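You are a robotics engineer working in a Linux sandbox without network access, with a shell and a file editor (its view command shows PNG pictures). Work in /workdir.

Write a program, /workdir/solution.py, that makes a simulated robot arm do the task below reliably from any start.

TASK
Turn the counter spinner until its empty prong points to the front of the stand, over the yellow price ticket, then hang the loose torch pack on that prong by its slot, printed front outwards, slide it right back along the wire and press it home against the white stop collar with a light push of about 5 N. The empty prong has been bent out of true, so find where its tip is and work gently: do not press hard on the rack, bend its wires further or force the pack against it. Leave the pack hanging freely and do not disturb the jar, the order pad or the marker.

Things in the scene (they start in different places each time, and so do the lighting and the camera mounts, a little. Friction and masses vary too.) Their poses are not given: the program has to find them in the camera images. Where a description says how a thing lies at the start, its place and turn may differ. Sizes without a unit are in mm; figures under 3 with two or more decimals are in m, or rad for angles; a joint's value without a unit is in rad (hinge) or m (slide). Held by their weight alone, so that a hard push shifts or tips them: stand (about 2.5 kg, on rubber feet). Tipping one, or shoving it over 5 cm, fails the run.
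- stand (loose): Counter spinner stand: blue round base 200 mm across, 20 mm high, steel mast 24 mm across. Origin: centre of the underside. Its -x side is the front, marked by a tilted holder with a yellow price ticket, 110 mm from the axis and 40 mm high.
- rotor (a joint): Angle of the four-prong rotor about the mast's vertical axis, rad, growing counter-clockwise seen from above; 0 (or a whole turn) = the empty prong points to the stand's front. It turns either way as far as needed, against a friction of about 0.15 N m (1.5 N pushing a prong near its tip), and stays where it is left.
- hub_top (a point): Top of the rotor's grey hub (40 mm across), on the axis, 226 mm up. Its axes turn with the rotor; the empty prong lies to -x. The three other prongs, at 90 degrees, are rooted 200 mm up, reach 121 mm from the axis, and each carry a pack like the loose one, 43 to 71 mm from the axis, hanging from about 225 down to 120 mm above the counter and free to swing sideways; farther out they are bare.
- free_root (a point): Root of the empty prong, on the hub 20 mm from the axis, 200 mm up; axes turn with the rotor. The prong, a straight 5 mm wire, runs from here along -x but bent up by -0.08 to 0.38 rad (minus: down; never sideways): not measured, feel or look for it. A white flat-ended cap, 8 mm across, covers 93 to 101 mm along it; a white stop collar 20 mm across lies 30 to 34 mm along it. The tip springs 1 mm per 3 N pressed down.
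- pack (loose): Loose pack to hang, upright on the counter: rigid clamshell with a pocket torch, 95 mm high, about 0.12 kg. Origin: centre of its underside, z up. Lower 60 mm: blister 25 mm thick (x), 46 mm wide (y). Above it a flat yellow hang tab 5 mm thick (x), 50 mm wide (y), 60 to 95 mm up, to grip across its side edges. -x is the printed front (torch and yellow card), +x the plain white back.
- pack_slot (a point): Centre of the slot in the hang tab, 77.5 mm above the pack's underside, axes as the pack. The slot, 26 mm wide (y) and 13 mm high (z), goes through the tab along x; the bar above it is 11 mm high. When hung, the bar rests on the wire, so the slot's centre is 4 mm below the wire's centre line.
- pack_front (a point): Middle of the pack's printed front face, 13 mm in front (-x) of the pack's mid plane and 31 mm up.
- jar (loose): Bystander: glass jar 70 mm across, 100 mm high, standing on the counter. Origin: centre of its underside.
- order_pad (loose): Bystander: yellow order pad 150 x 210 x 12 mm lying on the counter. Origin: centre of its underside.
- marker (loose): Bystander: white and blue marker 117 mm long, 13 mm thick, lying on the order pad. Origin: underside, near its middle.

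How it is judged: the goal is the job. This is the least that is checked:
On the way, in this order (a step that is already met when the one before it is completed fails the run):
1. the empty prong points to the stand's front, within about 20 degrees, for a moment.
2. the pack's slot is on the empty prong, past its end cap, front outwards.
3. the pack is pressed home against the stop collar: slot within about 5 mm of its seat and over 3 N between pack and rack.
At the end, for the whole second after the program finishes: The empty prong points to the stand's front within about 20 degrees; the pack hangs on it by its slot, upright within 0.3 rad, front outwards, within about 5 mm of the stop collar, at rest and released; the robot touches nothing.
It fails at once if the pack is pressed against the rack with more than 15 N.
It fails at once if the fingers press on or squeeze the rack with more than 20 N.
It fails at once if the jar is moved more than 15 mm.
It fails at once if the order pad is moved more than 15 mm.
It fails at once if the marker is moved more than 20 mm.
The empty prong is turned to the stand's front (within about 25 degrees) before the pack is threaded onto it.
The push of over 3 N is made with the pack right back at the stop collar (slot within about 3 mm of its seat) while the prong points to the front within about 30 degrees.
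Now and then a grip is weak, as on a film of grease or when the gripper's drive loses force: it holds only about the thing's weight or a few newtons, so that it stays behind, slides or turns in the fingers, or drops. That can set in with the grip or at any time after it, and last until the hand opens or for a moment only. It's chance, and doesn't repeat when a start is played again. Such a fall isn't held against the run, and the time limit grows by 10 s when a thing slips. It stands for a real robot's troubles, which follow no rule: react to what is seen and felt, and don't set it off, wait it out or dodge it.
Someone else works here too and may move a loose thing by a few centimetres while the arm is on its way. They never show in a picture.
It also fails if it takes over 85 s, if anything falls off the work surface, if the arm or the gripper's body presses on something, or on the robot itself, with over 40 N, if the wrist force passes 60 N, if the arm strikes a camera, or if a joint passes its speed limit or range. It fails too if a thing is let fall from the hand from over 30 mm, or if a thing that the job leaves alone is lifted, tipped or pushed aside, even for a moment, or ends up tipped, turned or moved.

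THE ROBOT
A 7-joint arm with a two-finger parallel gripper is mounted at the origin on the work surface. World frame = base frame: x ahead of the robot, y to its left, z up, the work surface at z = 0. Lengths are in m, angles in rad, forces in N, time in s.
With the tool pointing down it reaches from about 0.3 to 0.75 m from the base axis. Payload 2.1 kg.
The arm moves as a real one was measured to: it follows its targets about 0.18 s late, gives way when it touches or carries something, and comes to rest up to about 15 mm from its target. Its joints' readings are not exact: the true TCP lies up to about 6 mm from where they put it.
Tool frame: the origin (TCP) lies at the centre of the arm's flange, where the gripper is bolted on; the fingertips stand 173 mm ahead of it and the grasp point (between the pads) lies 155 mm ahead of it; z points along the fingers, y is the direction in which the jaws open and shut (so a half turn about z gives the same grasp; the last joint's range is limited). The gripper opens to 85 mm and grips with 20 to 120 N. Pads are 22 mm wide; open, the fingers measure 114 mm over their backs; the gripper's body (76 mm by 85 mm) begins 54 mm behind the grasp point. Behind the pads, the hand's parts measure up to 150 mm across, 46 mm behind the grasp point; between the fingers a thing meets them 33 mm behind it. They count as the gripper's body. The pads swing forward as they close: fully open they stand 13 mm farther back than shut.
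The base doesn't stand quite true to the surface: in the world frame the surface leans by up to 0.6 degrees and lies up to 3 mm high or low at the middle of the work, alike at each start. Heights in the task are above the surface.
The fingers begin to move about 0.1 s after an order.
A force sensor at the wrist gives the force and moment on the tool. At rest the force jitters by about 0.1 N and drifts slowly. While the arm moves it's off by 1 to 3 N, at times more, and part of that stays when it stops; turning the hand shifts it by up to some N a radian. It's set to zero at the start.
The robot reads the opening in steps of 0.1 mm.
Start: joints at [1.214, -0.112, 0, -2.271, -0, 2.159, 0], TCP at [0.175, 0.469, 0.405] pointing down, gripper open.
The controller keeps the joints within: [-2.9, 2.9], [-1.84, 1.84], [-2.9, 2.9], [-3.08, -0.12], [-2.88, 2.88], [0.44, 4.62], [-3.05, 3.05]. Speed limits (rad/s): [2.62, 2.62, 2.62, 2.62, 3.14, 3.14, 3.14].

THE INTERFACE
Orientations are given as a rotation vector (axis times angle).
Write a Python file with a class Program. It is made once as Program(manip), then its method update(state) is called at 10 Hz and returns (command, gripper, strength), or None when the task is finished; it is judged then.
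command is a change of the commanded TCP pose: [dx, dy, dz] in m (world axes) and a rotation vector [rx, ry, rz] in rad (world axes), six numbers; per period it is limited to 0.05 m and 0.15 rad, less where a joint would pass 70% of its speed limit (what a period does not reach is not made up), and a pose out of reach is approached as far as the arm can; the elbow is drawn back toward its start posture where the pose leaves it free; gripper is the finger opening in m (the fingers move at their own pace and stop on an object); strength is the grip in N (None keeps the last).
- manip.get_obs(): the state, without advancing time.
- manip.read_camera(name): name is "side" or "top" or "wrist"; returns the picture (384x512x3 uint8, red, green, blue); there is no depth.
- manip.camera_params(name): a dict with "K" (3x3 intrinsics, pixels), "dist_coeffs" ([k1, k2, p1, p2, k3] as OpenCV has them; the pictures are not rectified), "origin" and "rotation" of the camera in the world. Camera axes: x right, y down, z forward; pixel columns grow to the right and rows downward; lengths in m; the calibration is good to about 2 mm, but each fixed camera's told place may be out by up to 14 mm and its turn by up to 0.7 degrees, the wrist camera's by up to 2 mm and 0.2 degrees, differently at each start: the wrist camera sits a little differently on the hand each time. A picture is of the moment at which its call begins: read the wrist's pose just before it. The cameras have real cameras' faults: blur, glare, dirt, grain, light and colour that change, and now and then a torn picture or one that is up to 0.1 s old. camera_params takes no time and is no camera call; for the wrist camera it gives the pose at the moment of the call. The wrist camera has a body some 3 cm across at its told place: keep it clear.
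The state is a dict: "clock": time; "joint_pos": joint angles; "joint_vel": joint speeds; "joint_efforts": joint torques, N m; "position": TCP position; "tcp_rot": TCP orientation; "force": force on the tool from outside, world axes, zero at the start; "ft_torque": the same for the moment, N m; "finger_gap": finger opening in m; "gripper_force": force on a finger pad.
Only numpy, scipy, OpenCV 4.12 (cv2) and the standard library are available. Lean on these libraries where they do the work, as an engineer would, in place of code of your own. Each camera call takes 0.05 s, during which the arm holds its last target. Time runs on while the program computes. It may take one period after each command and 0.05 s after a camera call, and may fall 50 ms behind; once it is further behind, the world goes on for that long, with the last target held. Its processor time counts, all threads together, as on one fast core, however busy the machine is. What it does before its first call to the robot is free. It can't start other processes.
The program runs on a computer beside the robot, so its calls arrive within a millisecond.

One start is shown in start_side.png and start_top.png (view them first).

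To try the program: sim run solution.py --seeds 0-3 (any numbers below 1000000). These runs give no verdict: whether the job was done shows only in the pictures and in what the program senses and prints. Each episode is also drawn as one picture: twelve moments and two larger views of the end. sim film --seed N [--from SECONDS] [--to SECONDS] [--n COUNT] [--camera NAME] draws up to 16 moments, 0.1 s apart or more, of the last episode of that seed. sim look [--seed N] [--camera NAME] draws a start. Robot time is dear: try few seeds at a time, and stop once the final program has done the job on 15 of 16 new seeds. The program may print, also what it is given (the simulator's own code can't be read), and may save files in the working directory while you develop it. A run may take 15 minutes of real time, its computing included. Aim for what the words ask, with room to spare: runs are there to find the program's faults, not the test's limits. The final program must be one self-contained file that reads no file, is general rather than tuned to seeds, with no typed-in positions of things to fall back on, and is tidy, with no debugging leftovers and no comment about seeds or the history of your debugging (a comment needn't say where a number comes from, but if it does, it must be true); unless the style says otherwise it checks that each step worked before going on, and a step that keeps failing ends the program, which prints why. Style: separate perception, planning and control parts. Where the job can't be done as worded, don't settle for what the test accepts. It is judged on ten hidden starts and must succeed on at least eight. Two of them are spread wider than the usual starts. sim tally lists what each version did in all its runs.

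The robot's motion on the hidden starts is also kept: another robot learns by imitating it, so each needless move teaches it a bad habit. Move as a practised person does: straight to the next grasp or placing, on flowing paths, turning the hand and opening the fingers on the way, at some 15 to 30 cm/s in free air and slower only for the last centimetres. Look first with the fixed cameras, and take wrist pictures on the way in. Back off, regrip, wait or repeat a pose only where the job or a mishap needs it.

View /workdir/start_side.png

View /workdir/start_top.png

```bash
cd /workdir; ls -la; sim --help; sim run --help; sim look --help; sim film --help; nproc; python3 -c "import cv2,scipy,numpy;print(cv2.__version__,scipy.__version__,numpy.__version__)"; pip list 2>/dev/null
```

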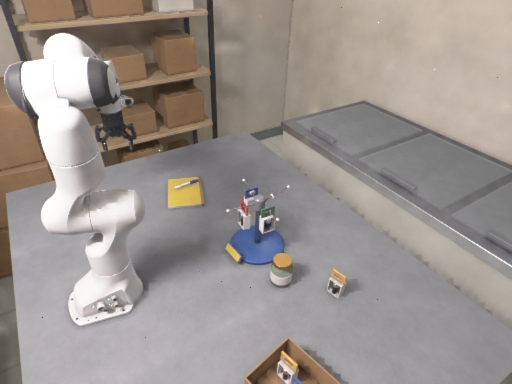

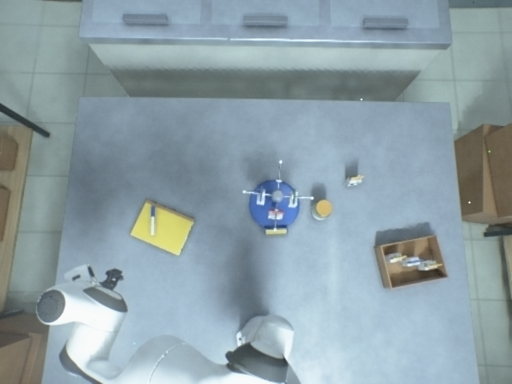

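```text
total 436
drwxr-xr-x  3 agent agent   4096 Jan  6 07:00 .
drwxr-xr-x 23 root  root    4096 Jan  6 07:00 ..
drwxr-xr-x  2 agent agent   4096 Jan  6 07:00 pics
-rw-r--r--  1 agent agent 224406 Jan  1  1970 start_side.png
-rw-r--r--  1 agent agent 205653 Jan  1  1970 start_top.png
usage: sim [-h] {run,look,film,tally} ...

positional arguments:
  {run,look,film,tally}

options:
  -h, --help            show this help message and exit
usage: sim run [-h] [--seeds SEEDS] [--film] program

positional arguments:
  program

options:
  -h, --help     show this help message and exit
  --seeds SEEDS
  --film
usage: sim look [-h] [--seed SEED] [--camera CAMERA]

options:
  -h, --help       show this help message and exit
  --seed SEED
  --camera CAMERA
usage: sim film [-h] [--seed SEED] [--from START] [--to STOP] [--n N]
                [--camera CAMERA]

options:
  -h, --help       show this help message and exit
  --seed SEED
  --from START
  --to STOP
  --n N
  --camera CAMERA
4
4.12.0 1.16.1 2.3.5
```

```bash
cd /workdir; sim look --seed 1; sim look --seed 1 --camera wrist; sim look --seed 2 --camera top; ls -la pics; sim tally
```

```text
picture: /workdir/pics/look_1.png
picture: /workdir/pics/look_2.png
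picture: /workdir/pics/look_3.png
total 700
drwxr-xr-x 2 agent agent   4096 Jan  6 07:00 .
drwxr-xr-x 3 agent agent   4096 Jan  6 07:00 ..
-rw-r--r-- 1 agent agent 230604 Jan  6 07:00 look_1.png
-rw-r--r-- 1 agent agent 223121 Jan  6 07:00 look_2.png
-rw-r--r-- 1 agent agent 247905 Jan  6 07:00 look_3.png
no runs yet
```

View /workdir/pics/look_1.png

View /workdir/pics/look_2.png

View /workdir/pics/look_3.png

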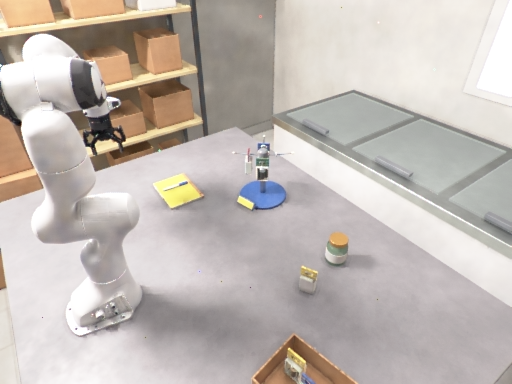

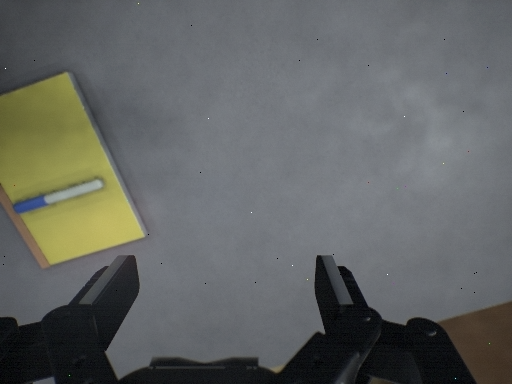

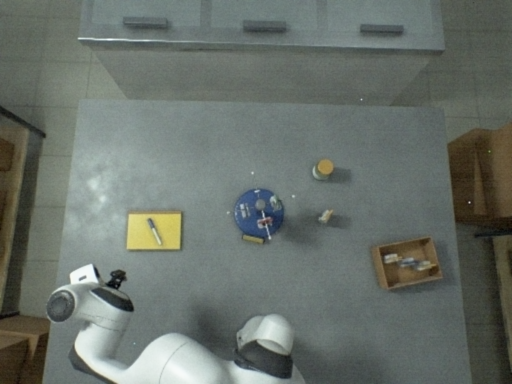

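```bash
cd /workdir; mkdir -p data; cat > grab.py <<'E'
import numpy as np, pickle, time, os
class Program:
    def __init__(s, m): s.m=m
    def update(s, st):
        d={'st':st}
        for c in ('top','side','wrist'):
            d[c]=[s.m.read_camera(c) for _ in range(2)]
            d[c+'_p']=s.m.camera_params(c)
        import hashlib
        h=hashlib.md5(d['top'][0].tobytes()).hexdigest()[:6]
        pickle.dump(d,open('data/g_%s.pkl'%h,'wb'))
        print('ID',h)
        return None
E
time sim run grab.py --seeds 0-15; ls data; python3 -c "
import pickle,glob,numpy as np
np.set_printoptions(precision=4,suppress=True)
for f in sorted(glob.glob('data/g_*'))[:2]:
  d=pickle.load(open(f,'rb'))
  for k in d:
    if k.endswith('_p') or k=='st': print(k,d[k])
"
```

```text
seed 0: ran (1.6 s)
  peaks (forces smoothed over 0.04 s; joint_speed as a share of its limit): {'wrist_N': 0.06, 'joint_speed': 0.0}
  printed:
    ID 67b68b
seed 1: ran (1.6 s)
  peaks (forces smoothed over 0.04 s; joint_speed as a share of its limit): {'wrist_N': 0.06, 'joint_speed': 0.0}
  printed:
    ID 079a93
seed 2: ran (1.6 s)
  peaks (forces smoothed over 0.04 s; joint_speed as a share of its limit): {'wrist_N': 0.06, 'joint_speed': 0.0}
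  printed:
    ID e9b5db
seed 3: ran (1.6 s)
  peaks (forces smoothed over 0.04 s; joint_speed as a share of its limit): {'wrist_N': 0.06, 'joint_speed': 0.0}
  printed:
    ID c7e07a
seed 4: ran (1.6 s)
  peaks (forces smoothed over 0.04 s; joint_speed as a share of its limit): {'wrist_N': 0.06, 'joint_speed': 0.0}
  printed:
    ID c644b4
seed 5: ran (1.6 s)
  peaks (forces smoothed over 0.04 s; joint_speed as a share of its limit): {'wrist_N': 0.06, 'joint_speed': 0.0}
  printed:
    ID e886cb
seed 6: ran (1.6 s)
  peaks (forces smoothed over 0.04 s; joint_speed as a share of its limit): {'wrist_N': 0.06, 'joint_speed': 0.0}
  printed:
    ID b1ad4d
seed 7: ran (1.6 s)
  peaks (forces smoothed over 0.04 s; joint_speed as a share of its limit): {'wrist_N': 0.06, 'joint_speed': 0.0}
  printed:
    ID 8ec5e4
seed 8: ran (1.6 s)
  peaks (forces smoothed over 0.04 s; joint_speed as a share of its limit): {'wrist_N': 0.06, 'joint_speed': 0.0}
  printed:
    ID 897a15
seed 9: ran (1.6 s)
  peaks (forces smoothed over 0.04 s; joint_speed as a share of its limit): {'wrist_N': 0.06, 'joint_speed': 0.0}
  printed:
    ID b96488
seed 10: ran (1.6 s)
  peaks (forces smoothed over 0.04 s; joint_speed as a share of its limit): {'wrist_N': 0.06, 'joint_speed': 0.0}
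  printed:
    ID 6b991e
seed 11: ran (1.6 s)
  peaks (forces smoothed over 0.04 s; joint_speed as a share of its limit): {'wrist_N': 0.06, 'joint_speed': 0.0}
  printed:
    ID 643425
seed 12: ran (1.6 s)
  peaks (forces smoothed over 0.04 s; joint_speed as a share of its limit): {'wrist_N': 0.06, 'joint_speed': 0.0}
  printed:
    ID 96347f
seed 13: ran (1.6 s)
  peaks (forces smoothed over 0.04 s; joint_speed as a share of its limit): {'wrist_N': 0.06, 'joint_speed': 0.0}
  printed:
    ID d974ed
seed 14: ran (1.6 s)
  peaks (forces smoothed over 0.04 s; joint_speed as a share of its limit): {'wrist_N': 0.06, 'joint_speed': 0.0}
  printed:
    ID 5dbcb6
seed 15: ran (1.6 s)
  peaks (forces smoothed over 0.04 s; joint_speed as a share of its limit): {'wrist_N': 0.06, 'joint_speed': 0.0}
  printed:
    ID 72b09a
16 run
g_079a93.pkl
g_5dbcb6.pkl
g_643425.pkl
g_67b68b.pkl
g_6b991e.pkl
g_72b09a.pkl
g_897a15.pkl
g_8ec5e4.pkl
g_96347f.pkl
g_b1ad4d.pkl
g_b96488.pkl
g_c644b4.pkl
g_c7e07a.pkl
g_d974ed.pkl
g_e886cb.pkl
g_e9b5db.pkl
st {'clock': 0.0, 'joint_pos': array([ 1.214 , -0.1121, -0.    , -2.27  ,  0.    ,  2.1591, -0.    ]), 'joint_vel': array([-0.0018, -0.0002,  0.0022,  0.0017,  0.0013,  0.0013,  0.0008]), 'joint_efforts': array([  0.1025, -26.4524,   0.0111,  22.7402,   0.6716,   2.3598,
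         0.1236]), 'position': array([0.1747, 0.4687, 0.4054]), 'tcp_rot': array([-2.5798, -1.7915, -0.0016]), 'force': array([0., 0., 0.]), 'ft_torque': array([ 0.0024, -0.0055,  0.0016]), 'gripper_force': 0.0, 'finger_gap': 0.085344}
top_p {'K': array([[340.576,   0.   , 255.5  ],
       [  0.   , 340.576, 191.5  ],
       [  0.   ,   0.   ,   1.   ]]), 'dist_coeffs': array([-0.05,  0.06,  0.  ,  0.  ,  0.  ]), 'origin': array([0.2657, 0.0536, 1.3647]), 'rotation': array([-2.0673,  2.1533, -0.2111])}
side_p {'K': array([[349.008,   0.   , 247.98 ],
       [  0.   , 348.104, 193.444],
       [  0.   ,   0.   ,   1.   ]]), 'dist_coeffs': array([-0.0514,  0.0538, -0.0002,  0.0007, -0.0175]), 'origin': array([-0.0292, -0.7911,  0.9006]), 'rotation': array([-2.1336,  0.6782, -0.3114])}
wrist_p {'K': array([[313.088,   0.   , 258.084],
       [  0.   , 312.728, 191.612],
       [  0.   ,   0.   ,   1.   ]]), 'dist_coeffs': array([-0.0546,  0.0603,  0.0001,  0.0009, -0.0196]), 'origin': array([0.1318, 0.3946, 0.3747]), 'rotation': array([0.5406, 2.9929, 0.5025])}
st {'clock': 0.0, 'joint_pos': array([ 1.214 , -0.1121, -0.    , -2.27  ,  0.    ,  2.1591,  0.    ]), 'joint_vel': array([-0.0008, -0.002 ,  0.0026,  0.0001, -0.001 , -0.0018,  0.0002]), 'joint_efforts': array([  0.1107, -26.4597,   0.0101,  22.7357,   0.6674,   2.3594,
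         0.1257]), 'position': array([0.1747, 0.4687, 0.4054]), 'tcp_rot': array([-2.5798, -1.7915, -0.0016]), 'force': array([0., 0., 0.]), 'ft_torque': array([-0.0014, -0.004 , -0.0041]), 'gripper_force': 0.0, 'finger_gap': 0.085344}
top_p {'K': array([[340.576,   0.   , 255.5  ],
       [  0.   , 340.576, 191.5  ],
       [  0.   ,   0.   ,   1.   ]]), 'dist_coeffs': array([-0.05,  0.06,  0.  ,  0.  ,  0.  ]), 'origin': array([0.2999, 0.0576, 1.3664]), 'rotation': array([-2.1702,  2.109 , -0.1957])}
side_p {'K': array([[349.008,   0.   , 247.98 ],
       [  0.   , 348.104, 193.444],
       [  0.   ,   0.   ,   1.   ]]), 'dist_coeffs': array([-0.0514,  0.0538, -0.0002,  0.0007, -0.0175]), 'origin': array([-0.0389, -0.8073,  0.9043]), 'rotation': array([-2.1328,  0.6395, -0.3346])}
wrist_p {'K': array([[313.088,   0.   , 258.084],
       [  0.   , 312.728, 191.612],
       [  0.   ,   0.   ,   1.   ]]), 'dist_coeffs': array([-0.0546,  0.0603,  0.0001,  0.0009, -0.0196]), 'origin': array([0.1318, 0.3946, 0.3747]), 'rotation': array([0.5406, 2.9929, 0.5025])}

real	0m22.064s
user	0m0.024s
sys	0m0.009s
```

```bash
cd /workdir; i=0; for h in 67b68b 079a93 e9b5db c7e07a c644b4 e886cb b1ad4d 8ec5e4 897a15 b96488 6b991e 643425 96347f d974ed 5dbcb6 72b09a; do mv data/g_$h.pkl data/s$i.pkl; i=$((i+1)); done; ls data/run; cat > mont.py <<'E'
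import pickle,cv2,numpy as np
D=[pickle.load(open(f'data/s{i}.pkl','rb')) for i in range(16)]
for c,(x0,x1,y0,y1) in (('top',(100,420,110,310)),('side',(130,450,120,340))):
  for k in range(2):
    t=[cv2.resize(d[c][0][y0:y1,x0:x1,::-1],None,fx=2,fy=2,interpolation=cv2.INTER_CUBIC) for d in D[8*k:8*k+8]]
    t.append(t[0]*0)
    cv2.imwrite(f'pics/m_{c}{k}.png',np.vstack([np.hstack(t[3*j:3*j+3]) for j in range(3)]))
from scipy.spatial.transform import Rotation as R
np.set_printoptions(precision=4,suppress=True)
for d in D[:3]:
  Rt=R.from_rotvec(d['st']['tcp_rot']).as_matrix()
  print(Rt, Rt.T@(d['wrist_p']['origin']-d['st']['position']), Rt.T@R.from_rotvec(d['wrist_p']['rotation']).as_matrix())
E
python3 mont.py
```

View /workdir/pics/m_top0.png

View /workdir/pics/m_top1.png

View /workdir/pics/m_side0.png

View /workdir/pics/m_side1.png

```text
[[ 0.3493  0.937   0.0004]
 [ 0.937  -0.3493  0.0012]
 [ 0.0013 -0.     -1.    ]] [-0.0844 -0.0143  0.0306] [[ 0.0006  0.9456  0.3254]
 [-1.      0.0005  0.0003]
 [ 0.0001 -0.3254  0.9456]]
[[ 0.3493  0.937   0.0004]
 [ 0.937  -0.3493  0.0012]
 [ 0.0013 -0.     -1.    ]] [-0.0844 -0.0143  0.0306] [[ 0.0006  0.9456  0.3254]
 [-1.      0.0005  0.0003]
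 [ 0.0001 -0.3254  0.9456]]
[[ 0.3493  0.937   0.0004]
 [ 0.937  -0.3493  0.0012]
 [ 0.0013 -0.     -1.    ]] [-0.0844 -0.0143  0.0306] [[ 0.0006  0.9456  0.3254]
 [-1.      0.0005  0.0003]
 [ 0.0001 -0.3254  0.9456]]
ls: cannot access 'data/run': No such file or directory
```

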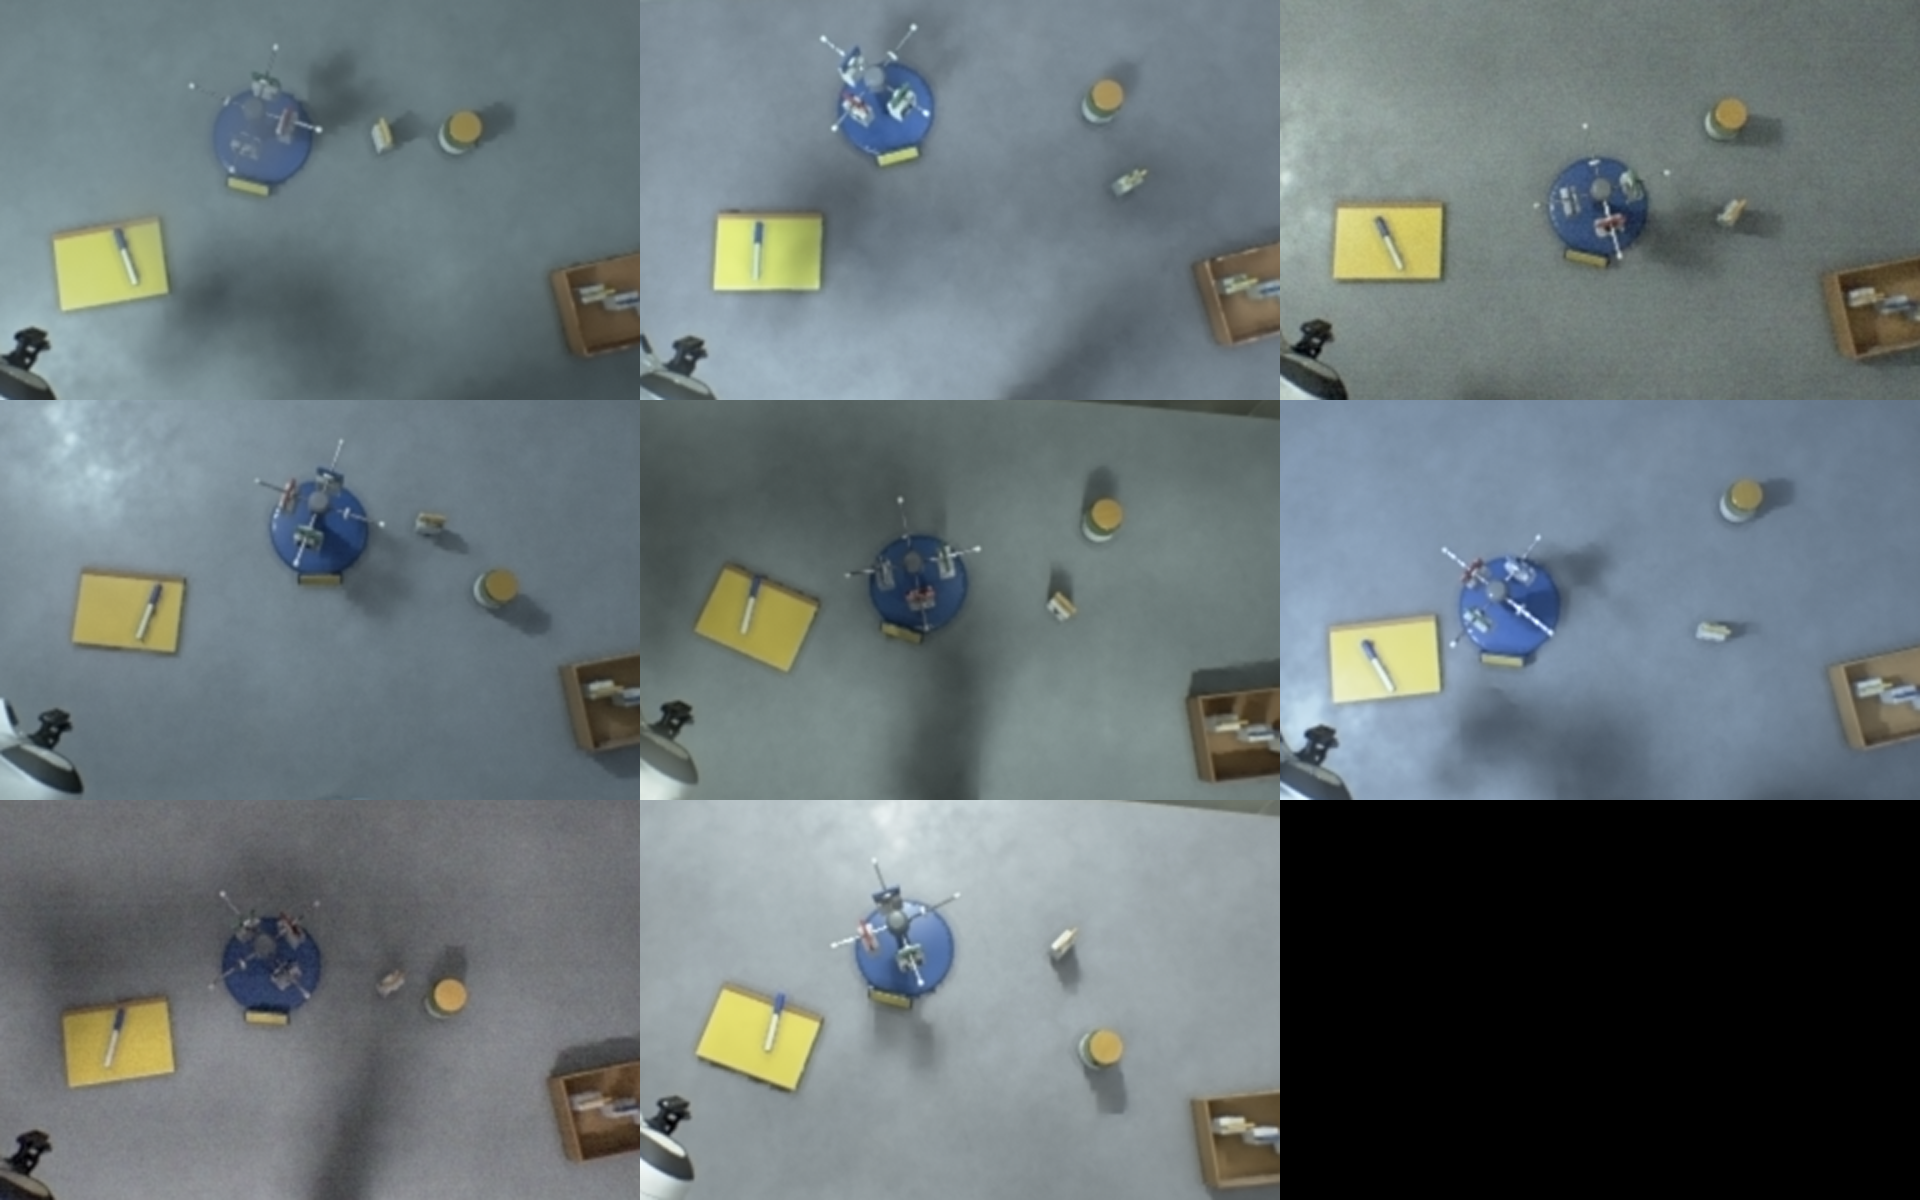

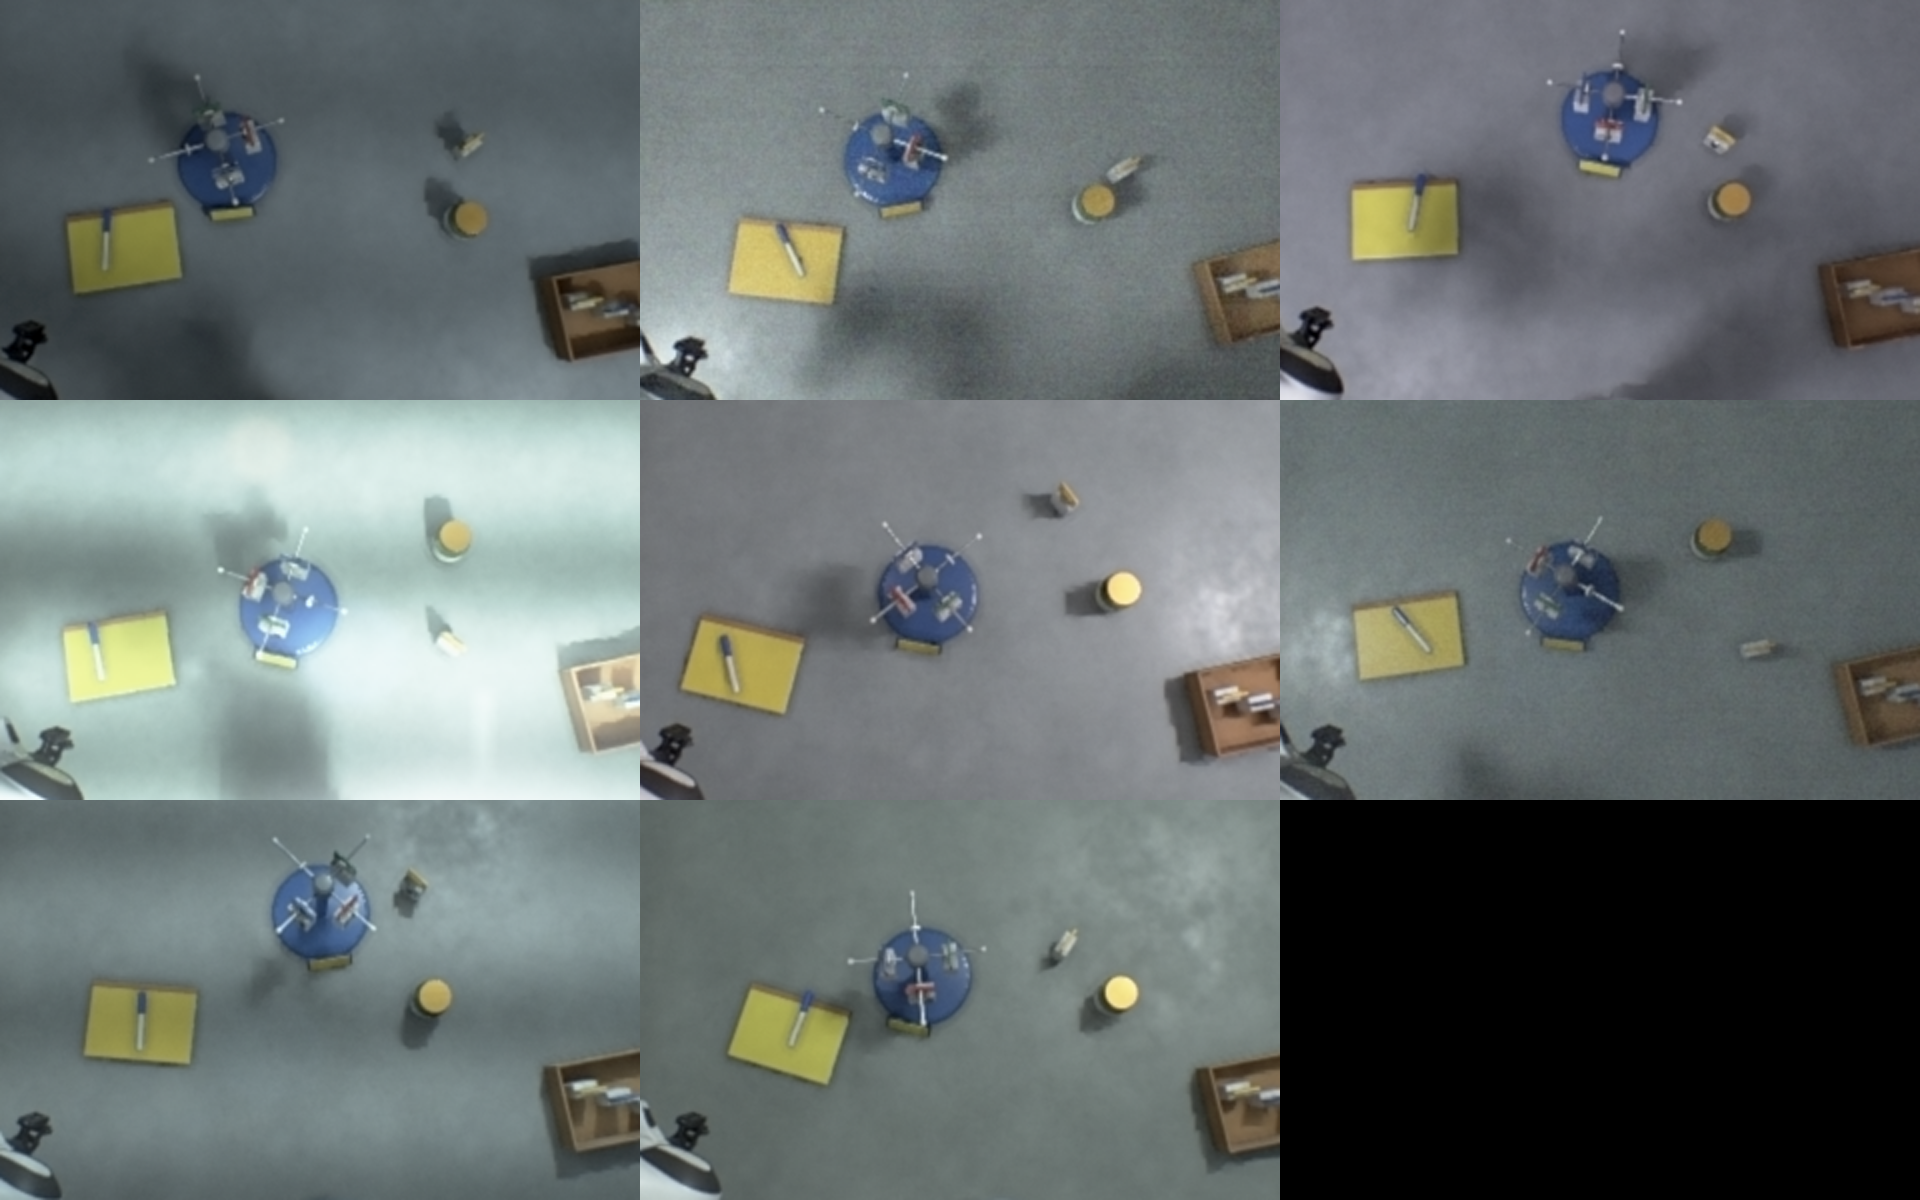

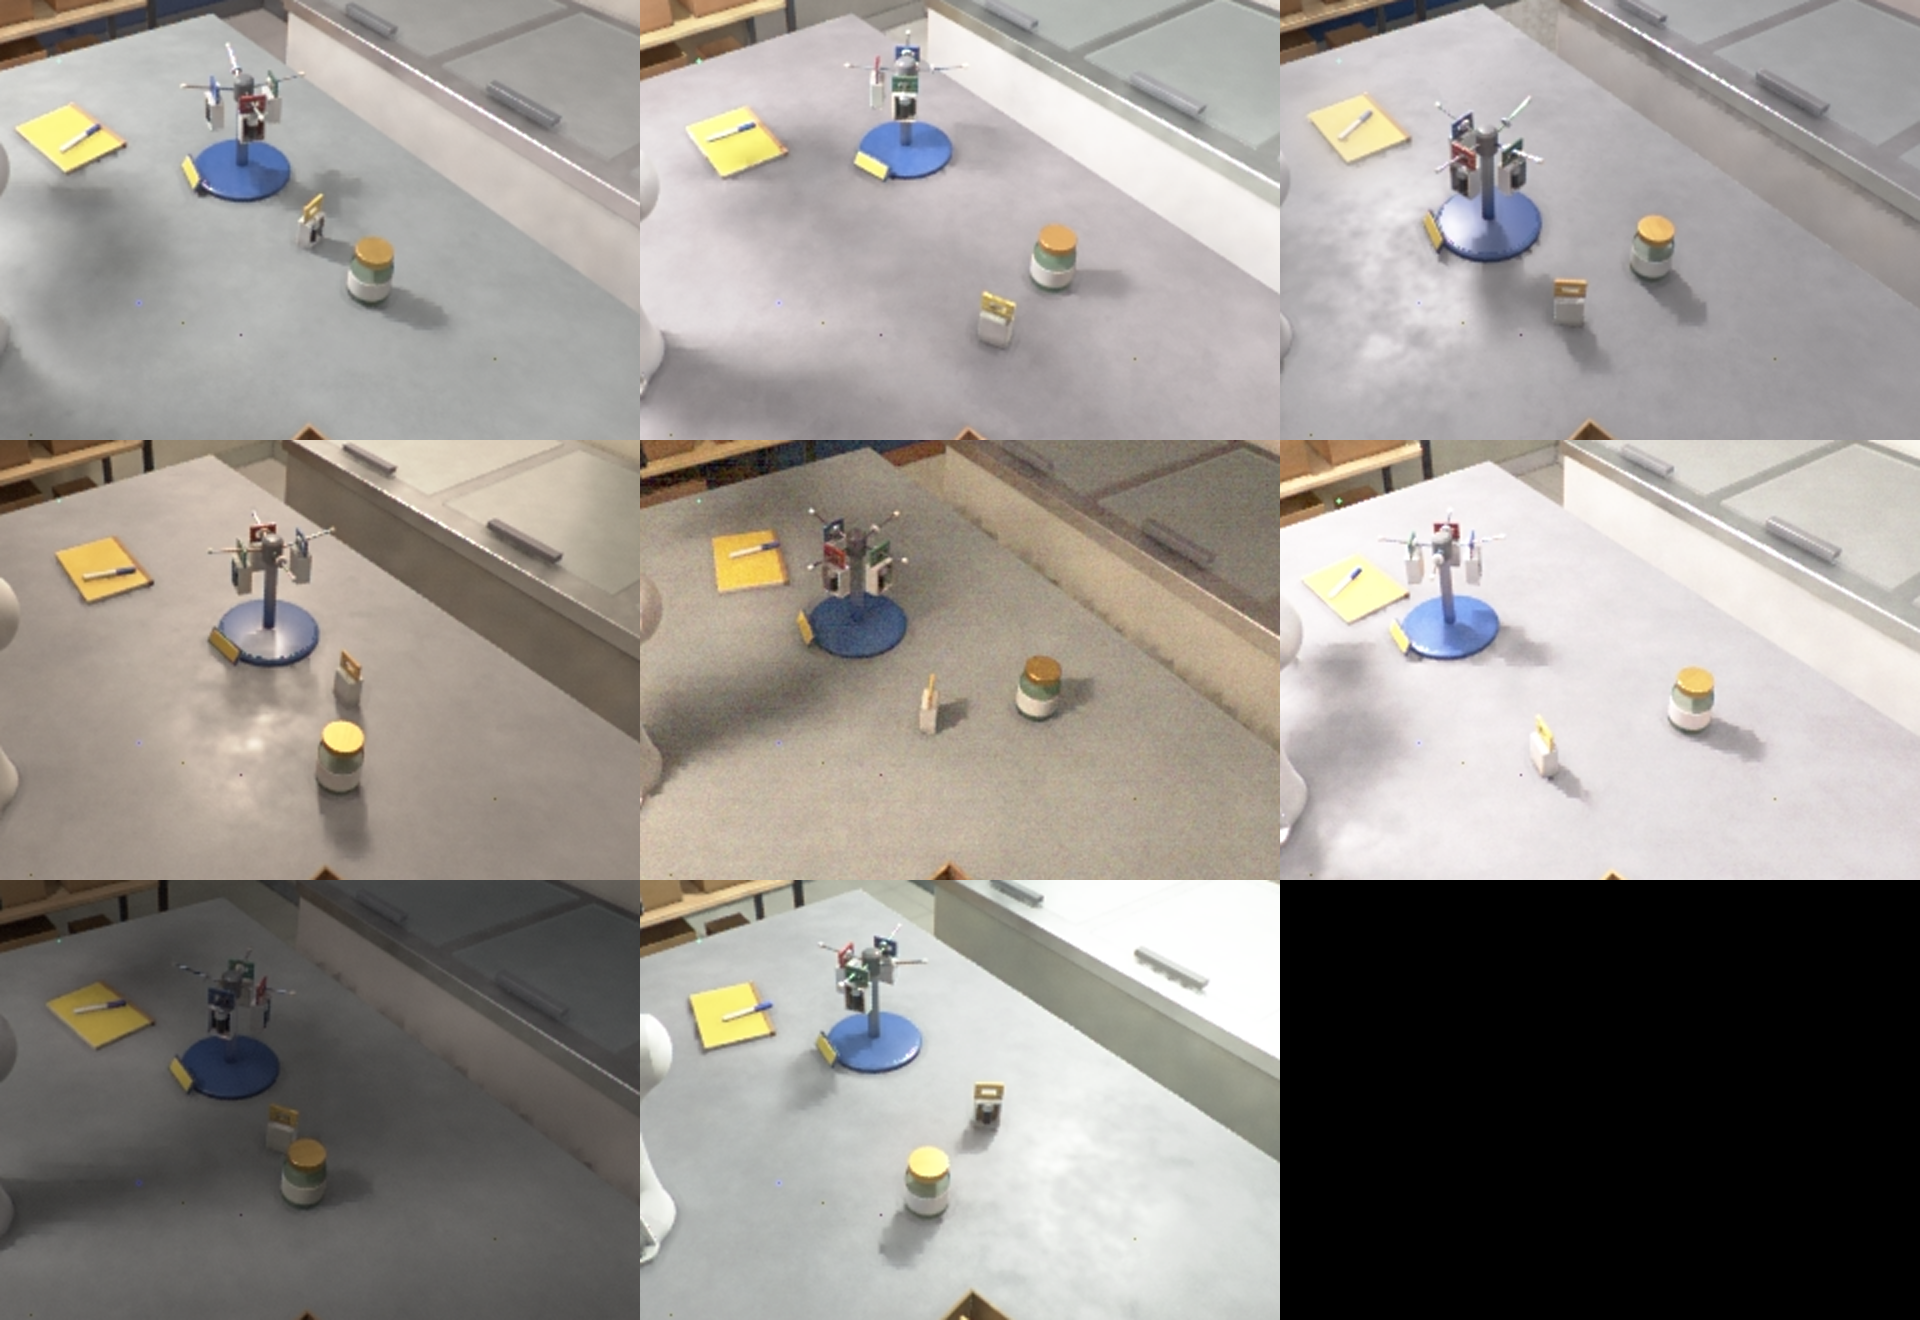

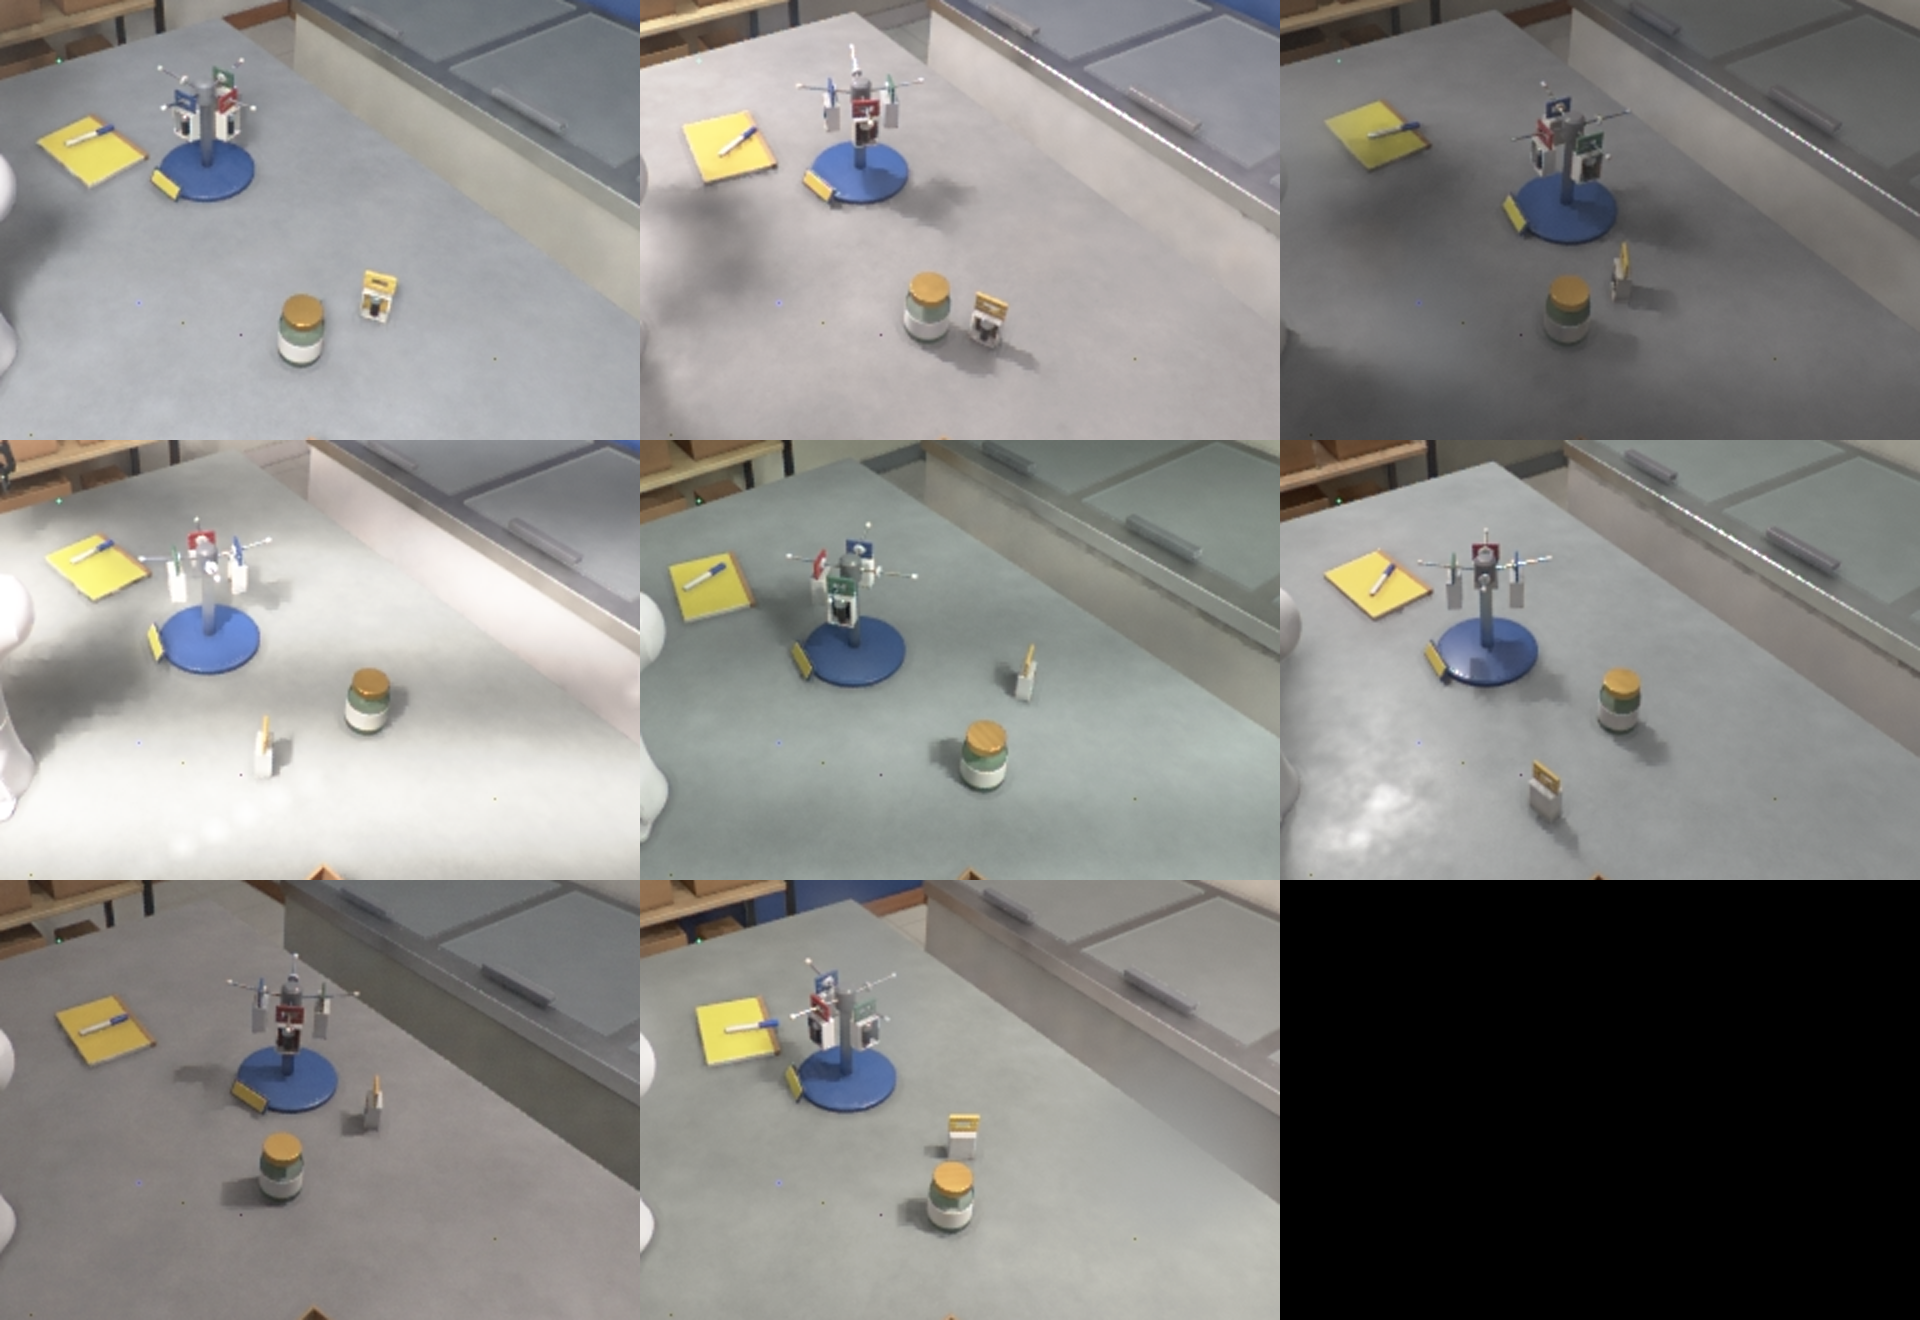

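```bash
cd /workdir; cat > util.py <<'E'
import numpy as np, cv2, pickle
from scipy.spatial.transform import Rotation as Rot
np.set_printoptions(precision=4,suppress=True,linewidth=170)
def ray(p,uv):
    n=cv2.undistortPoints(np.array(uv,float).reshape(-1,1,2),p['K'],p['dist_coeffs']).reshape(-1,2)
    return np.c_[n,np.ones(len(n))]@Rot.from_rotvec(p['rotation']).as_matrix().T
def onz(p,uv,z):
    r=ray(p,uv); return p['origin']+r*((z-p['origin'][2])/r[:,2:])
E
python3 -c "
from util import *
d=pickle.load(open('data/s0.pkl','rb'))
f=lambda x,y:(100+x/2,110+y/2)
print(onz(d['top_p'],f(262,135),.02),onz(d['top_p'],f(248,186),.03),onz(d['top_p'],f(384,132),.09),onz(d['top_p'],f(191,86),.22))
"
cat > explore.py <<'E'
import numpy as np, pickle
from scipy.spatial.transform import Rotation as Rot
def down(yaw): return Rot.from_euler('z',yaw)*Rot.from_euler('x',np.pi)
class Program:
    def __init__(s,m):
        s.m=m; s.log=[]; s.pics=[]; s.g=s.run(); s.grip=0.085
    def update(s,st):
        s.st=st
        try: c=next(s.g)
        except StopIteration:
            pickle.dump((s.log,s.pics),open('data/ex.pkl','wb')); return None
        s.log.append((st,s.p.copy(),s.R.as_rotvec()))
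        return c,s.grip,40
    def snap(s):
        o=s.m.get_obs(); p=s.m.camera_params('wrist'); s.pics.append((o,p,s.m.read_camera('wrist')))
    def to(s,p,R):
        c=np.r_[p-s.p,(R*s.R.inv()).as_rotvec()]; s.p=np.array(p); s.R=R; return c
    def move(s,p,R,T,hold=8,pics=False):
        p0,R0=s.p,s.R; w=(R*R0.inv()).as_rotvec(); n=int(T*10)
        for i in range(1,n+1):
            u=i/n; u=u*u*(3-2*u)
            if pics and i%2==0: s.snap()
            yield s.to(p0+(np.array(p)-p0)*u,Rot.from_rotvec(w*u)*R0)
        for i in range(hold): yield np.zeros(6)
        if hold: s.snap()
    def run(s):
        s.p=s.st['position'].copy(); s.R=Rot.from_rotvec(s.st['tcp_rot'])
        S=np.array([SX,SY,0]); P=np.array([PX,PY,0])
        s.grip=0
        yield from s.move(S+[-.05,.12,.47],down(0.3),2.5,pics=True)
        yield from s.move(S+[0,0,.47],down(0),1)
        yield from s.move(S+[0.05,0.05,.44],down(0),1)
        yield from s.move(S+[0.05,-0.08,.44],down(0),1)
        s.grip=0.085
        yield from s.move(P+[0,0.05,.44],down(0),1.5)
        yield from s.move(P+[0,0,.33],down(0),1.5)
        yield from s.move(P+[0,0,.33],down(-1.5),2)
        yield from s.move(P+[0,0,.33],down(-2.9),2)
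        yield from s.move(P+[-.2,0.1,.40],down(0),3.5)
        for d in ([.001,0,0],[0,0,.001],[0,.001,0]):
            for sg in (1,-1,-1,1):
                for i in range(10): yield s.to(s.p+sg*np.array(d),s.R)
                for i in range(3): yield np.zeros(6)
E
```

```text
[[0.6171 0.1268 0.02  ]] [[0.5121 0.1535 0.03  ]] [[ 0.6033 -0.1102  0.09  ]] [[0.6573 0.237  0.22  ]]
```

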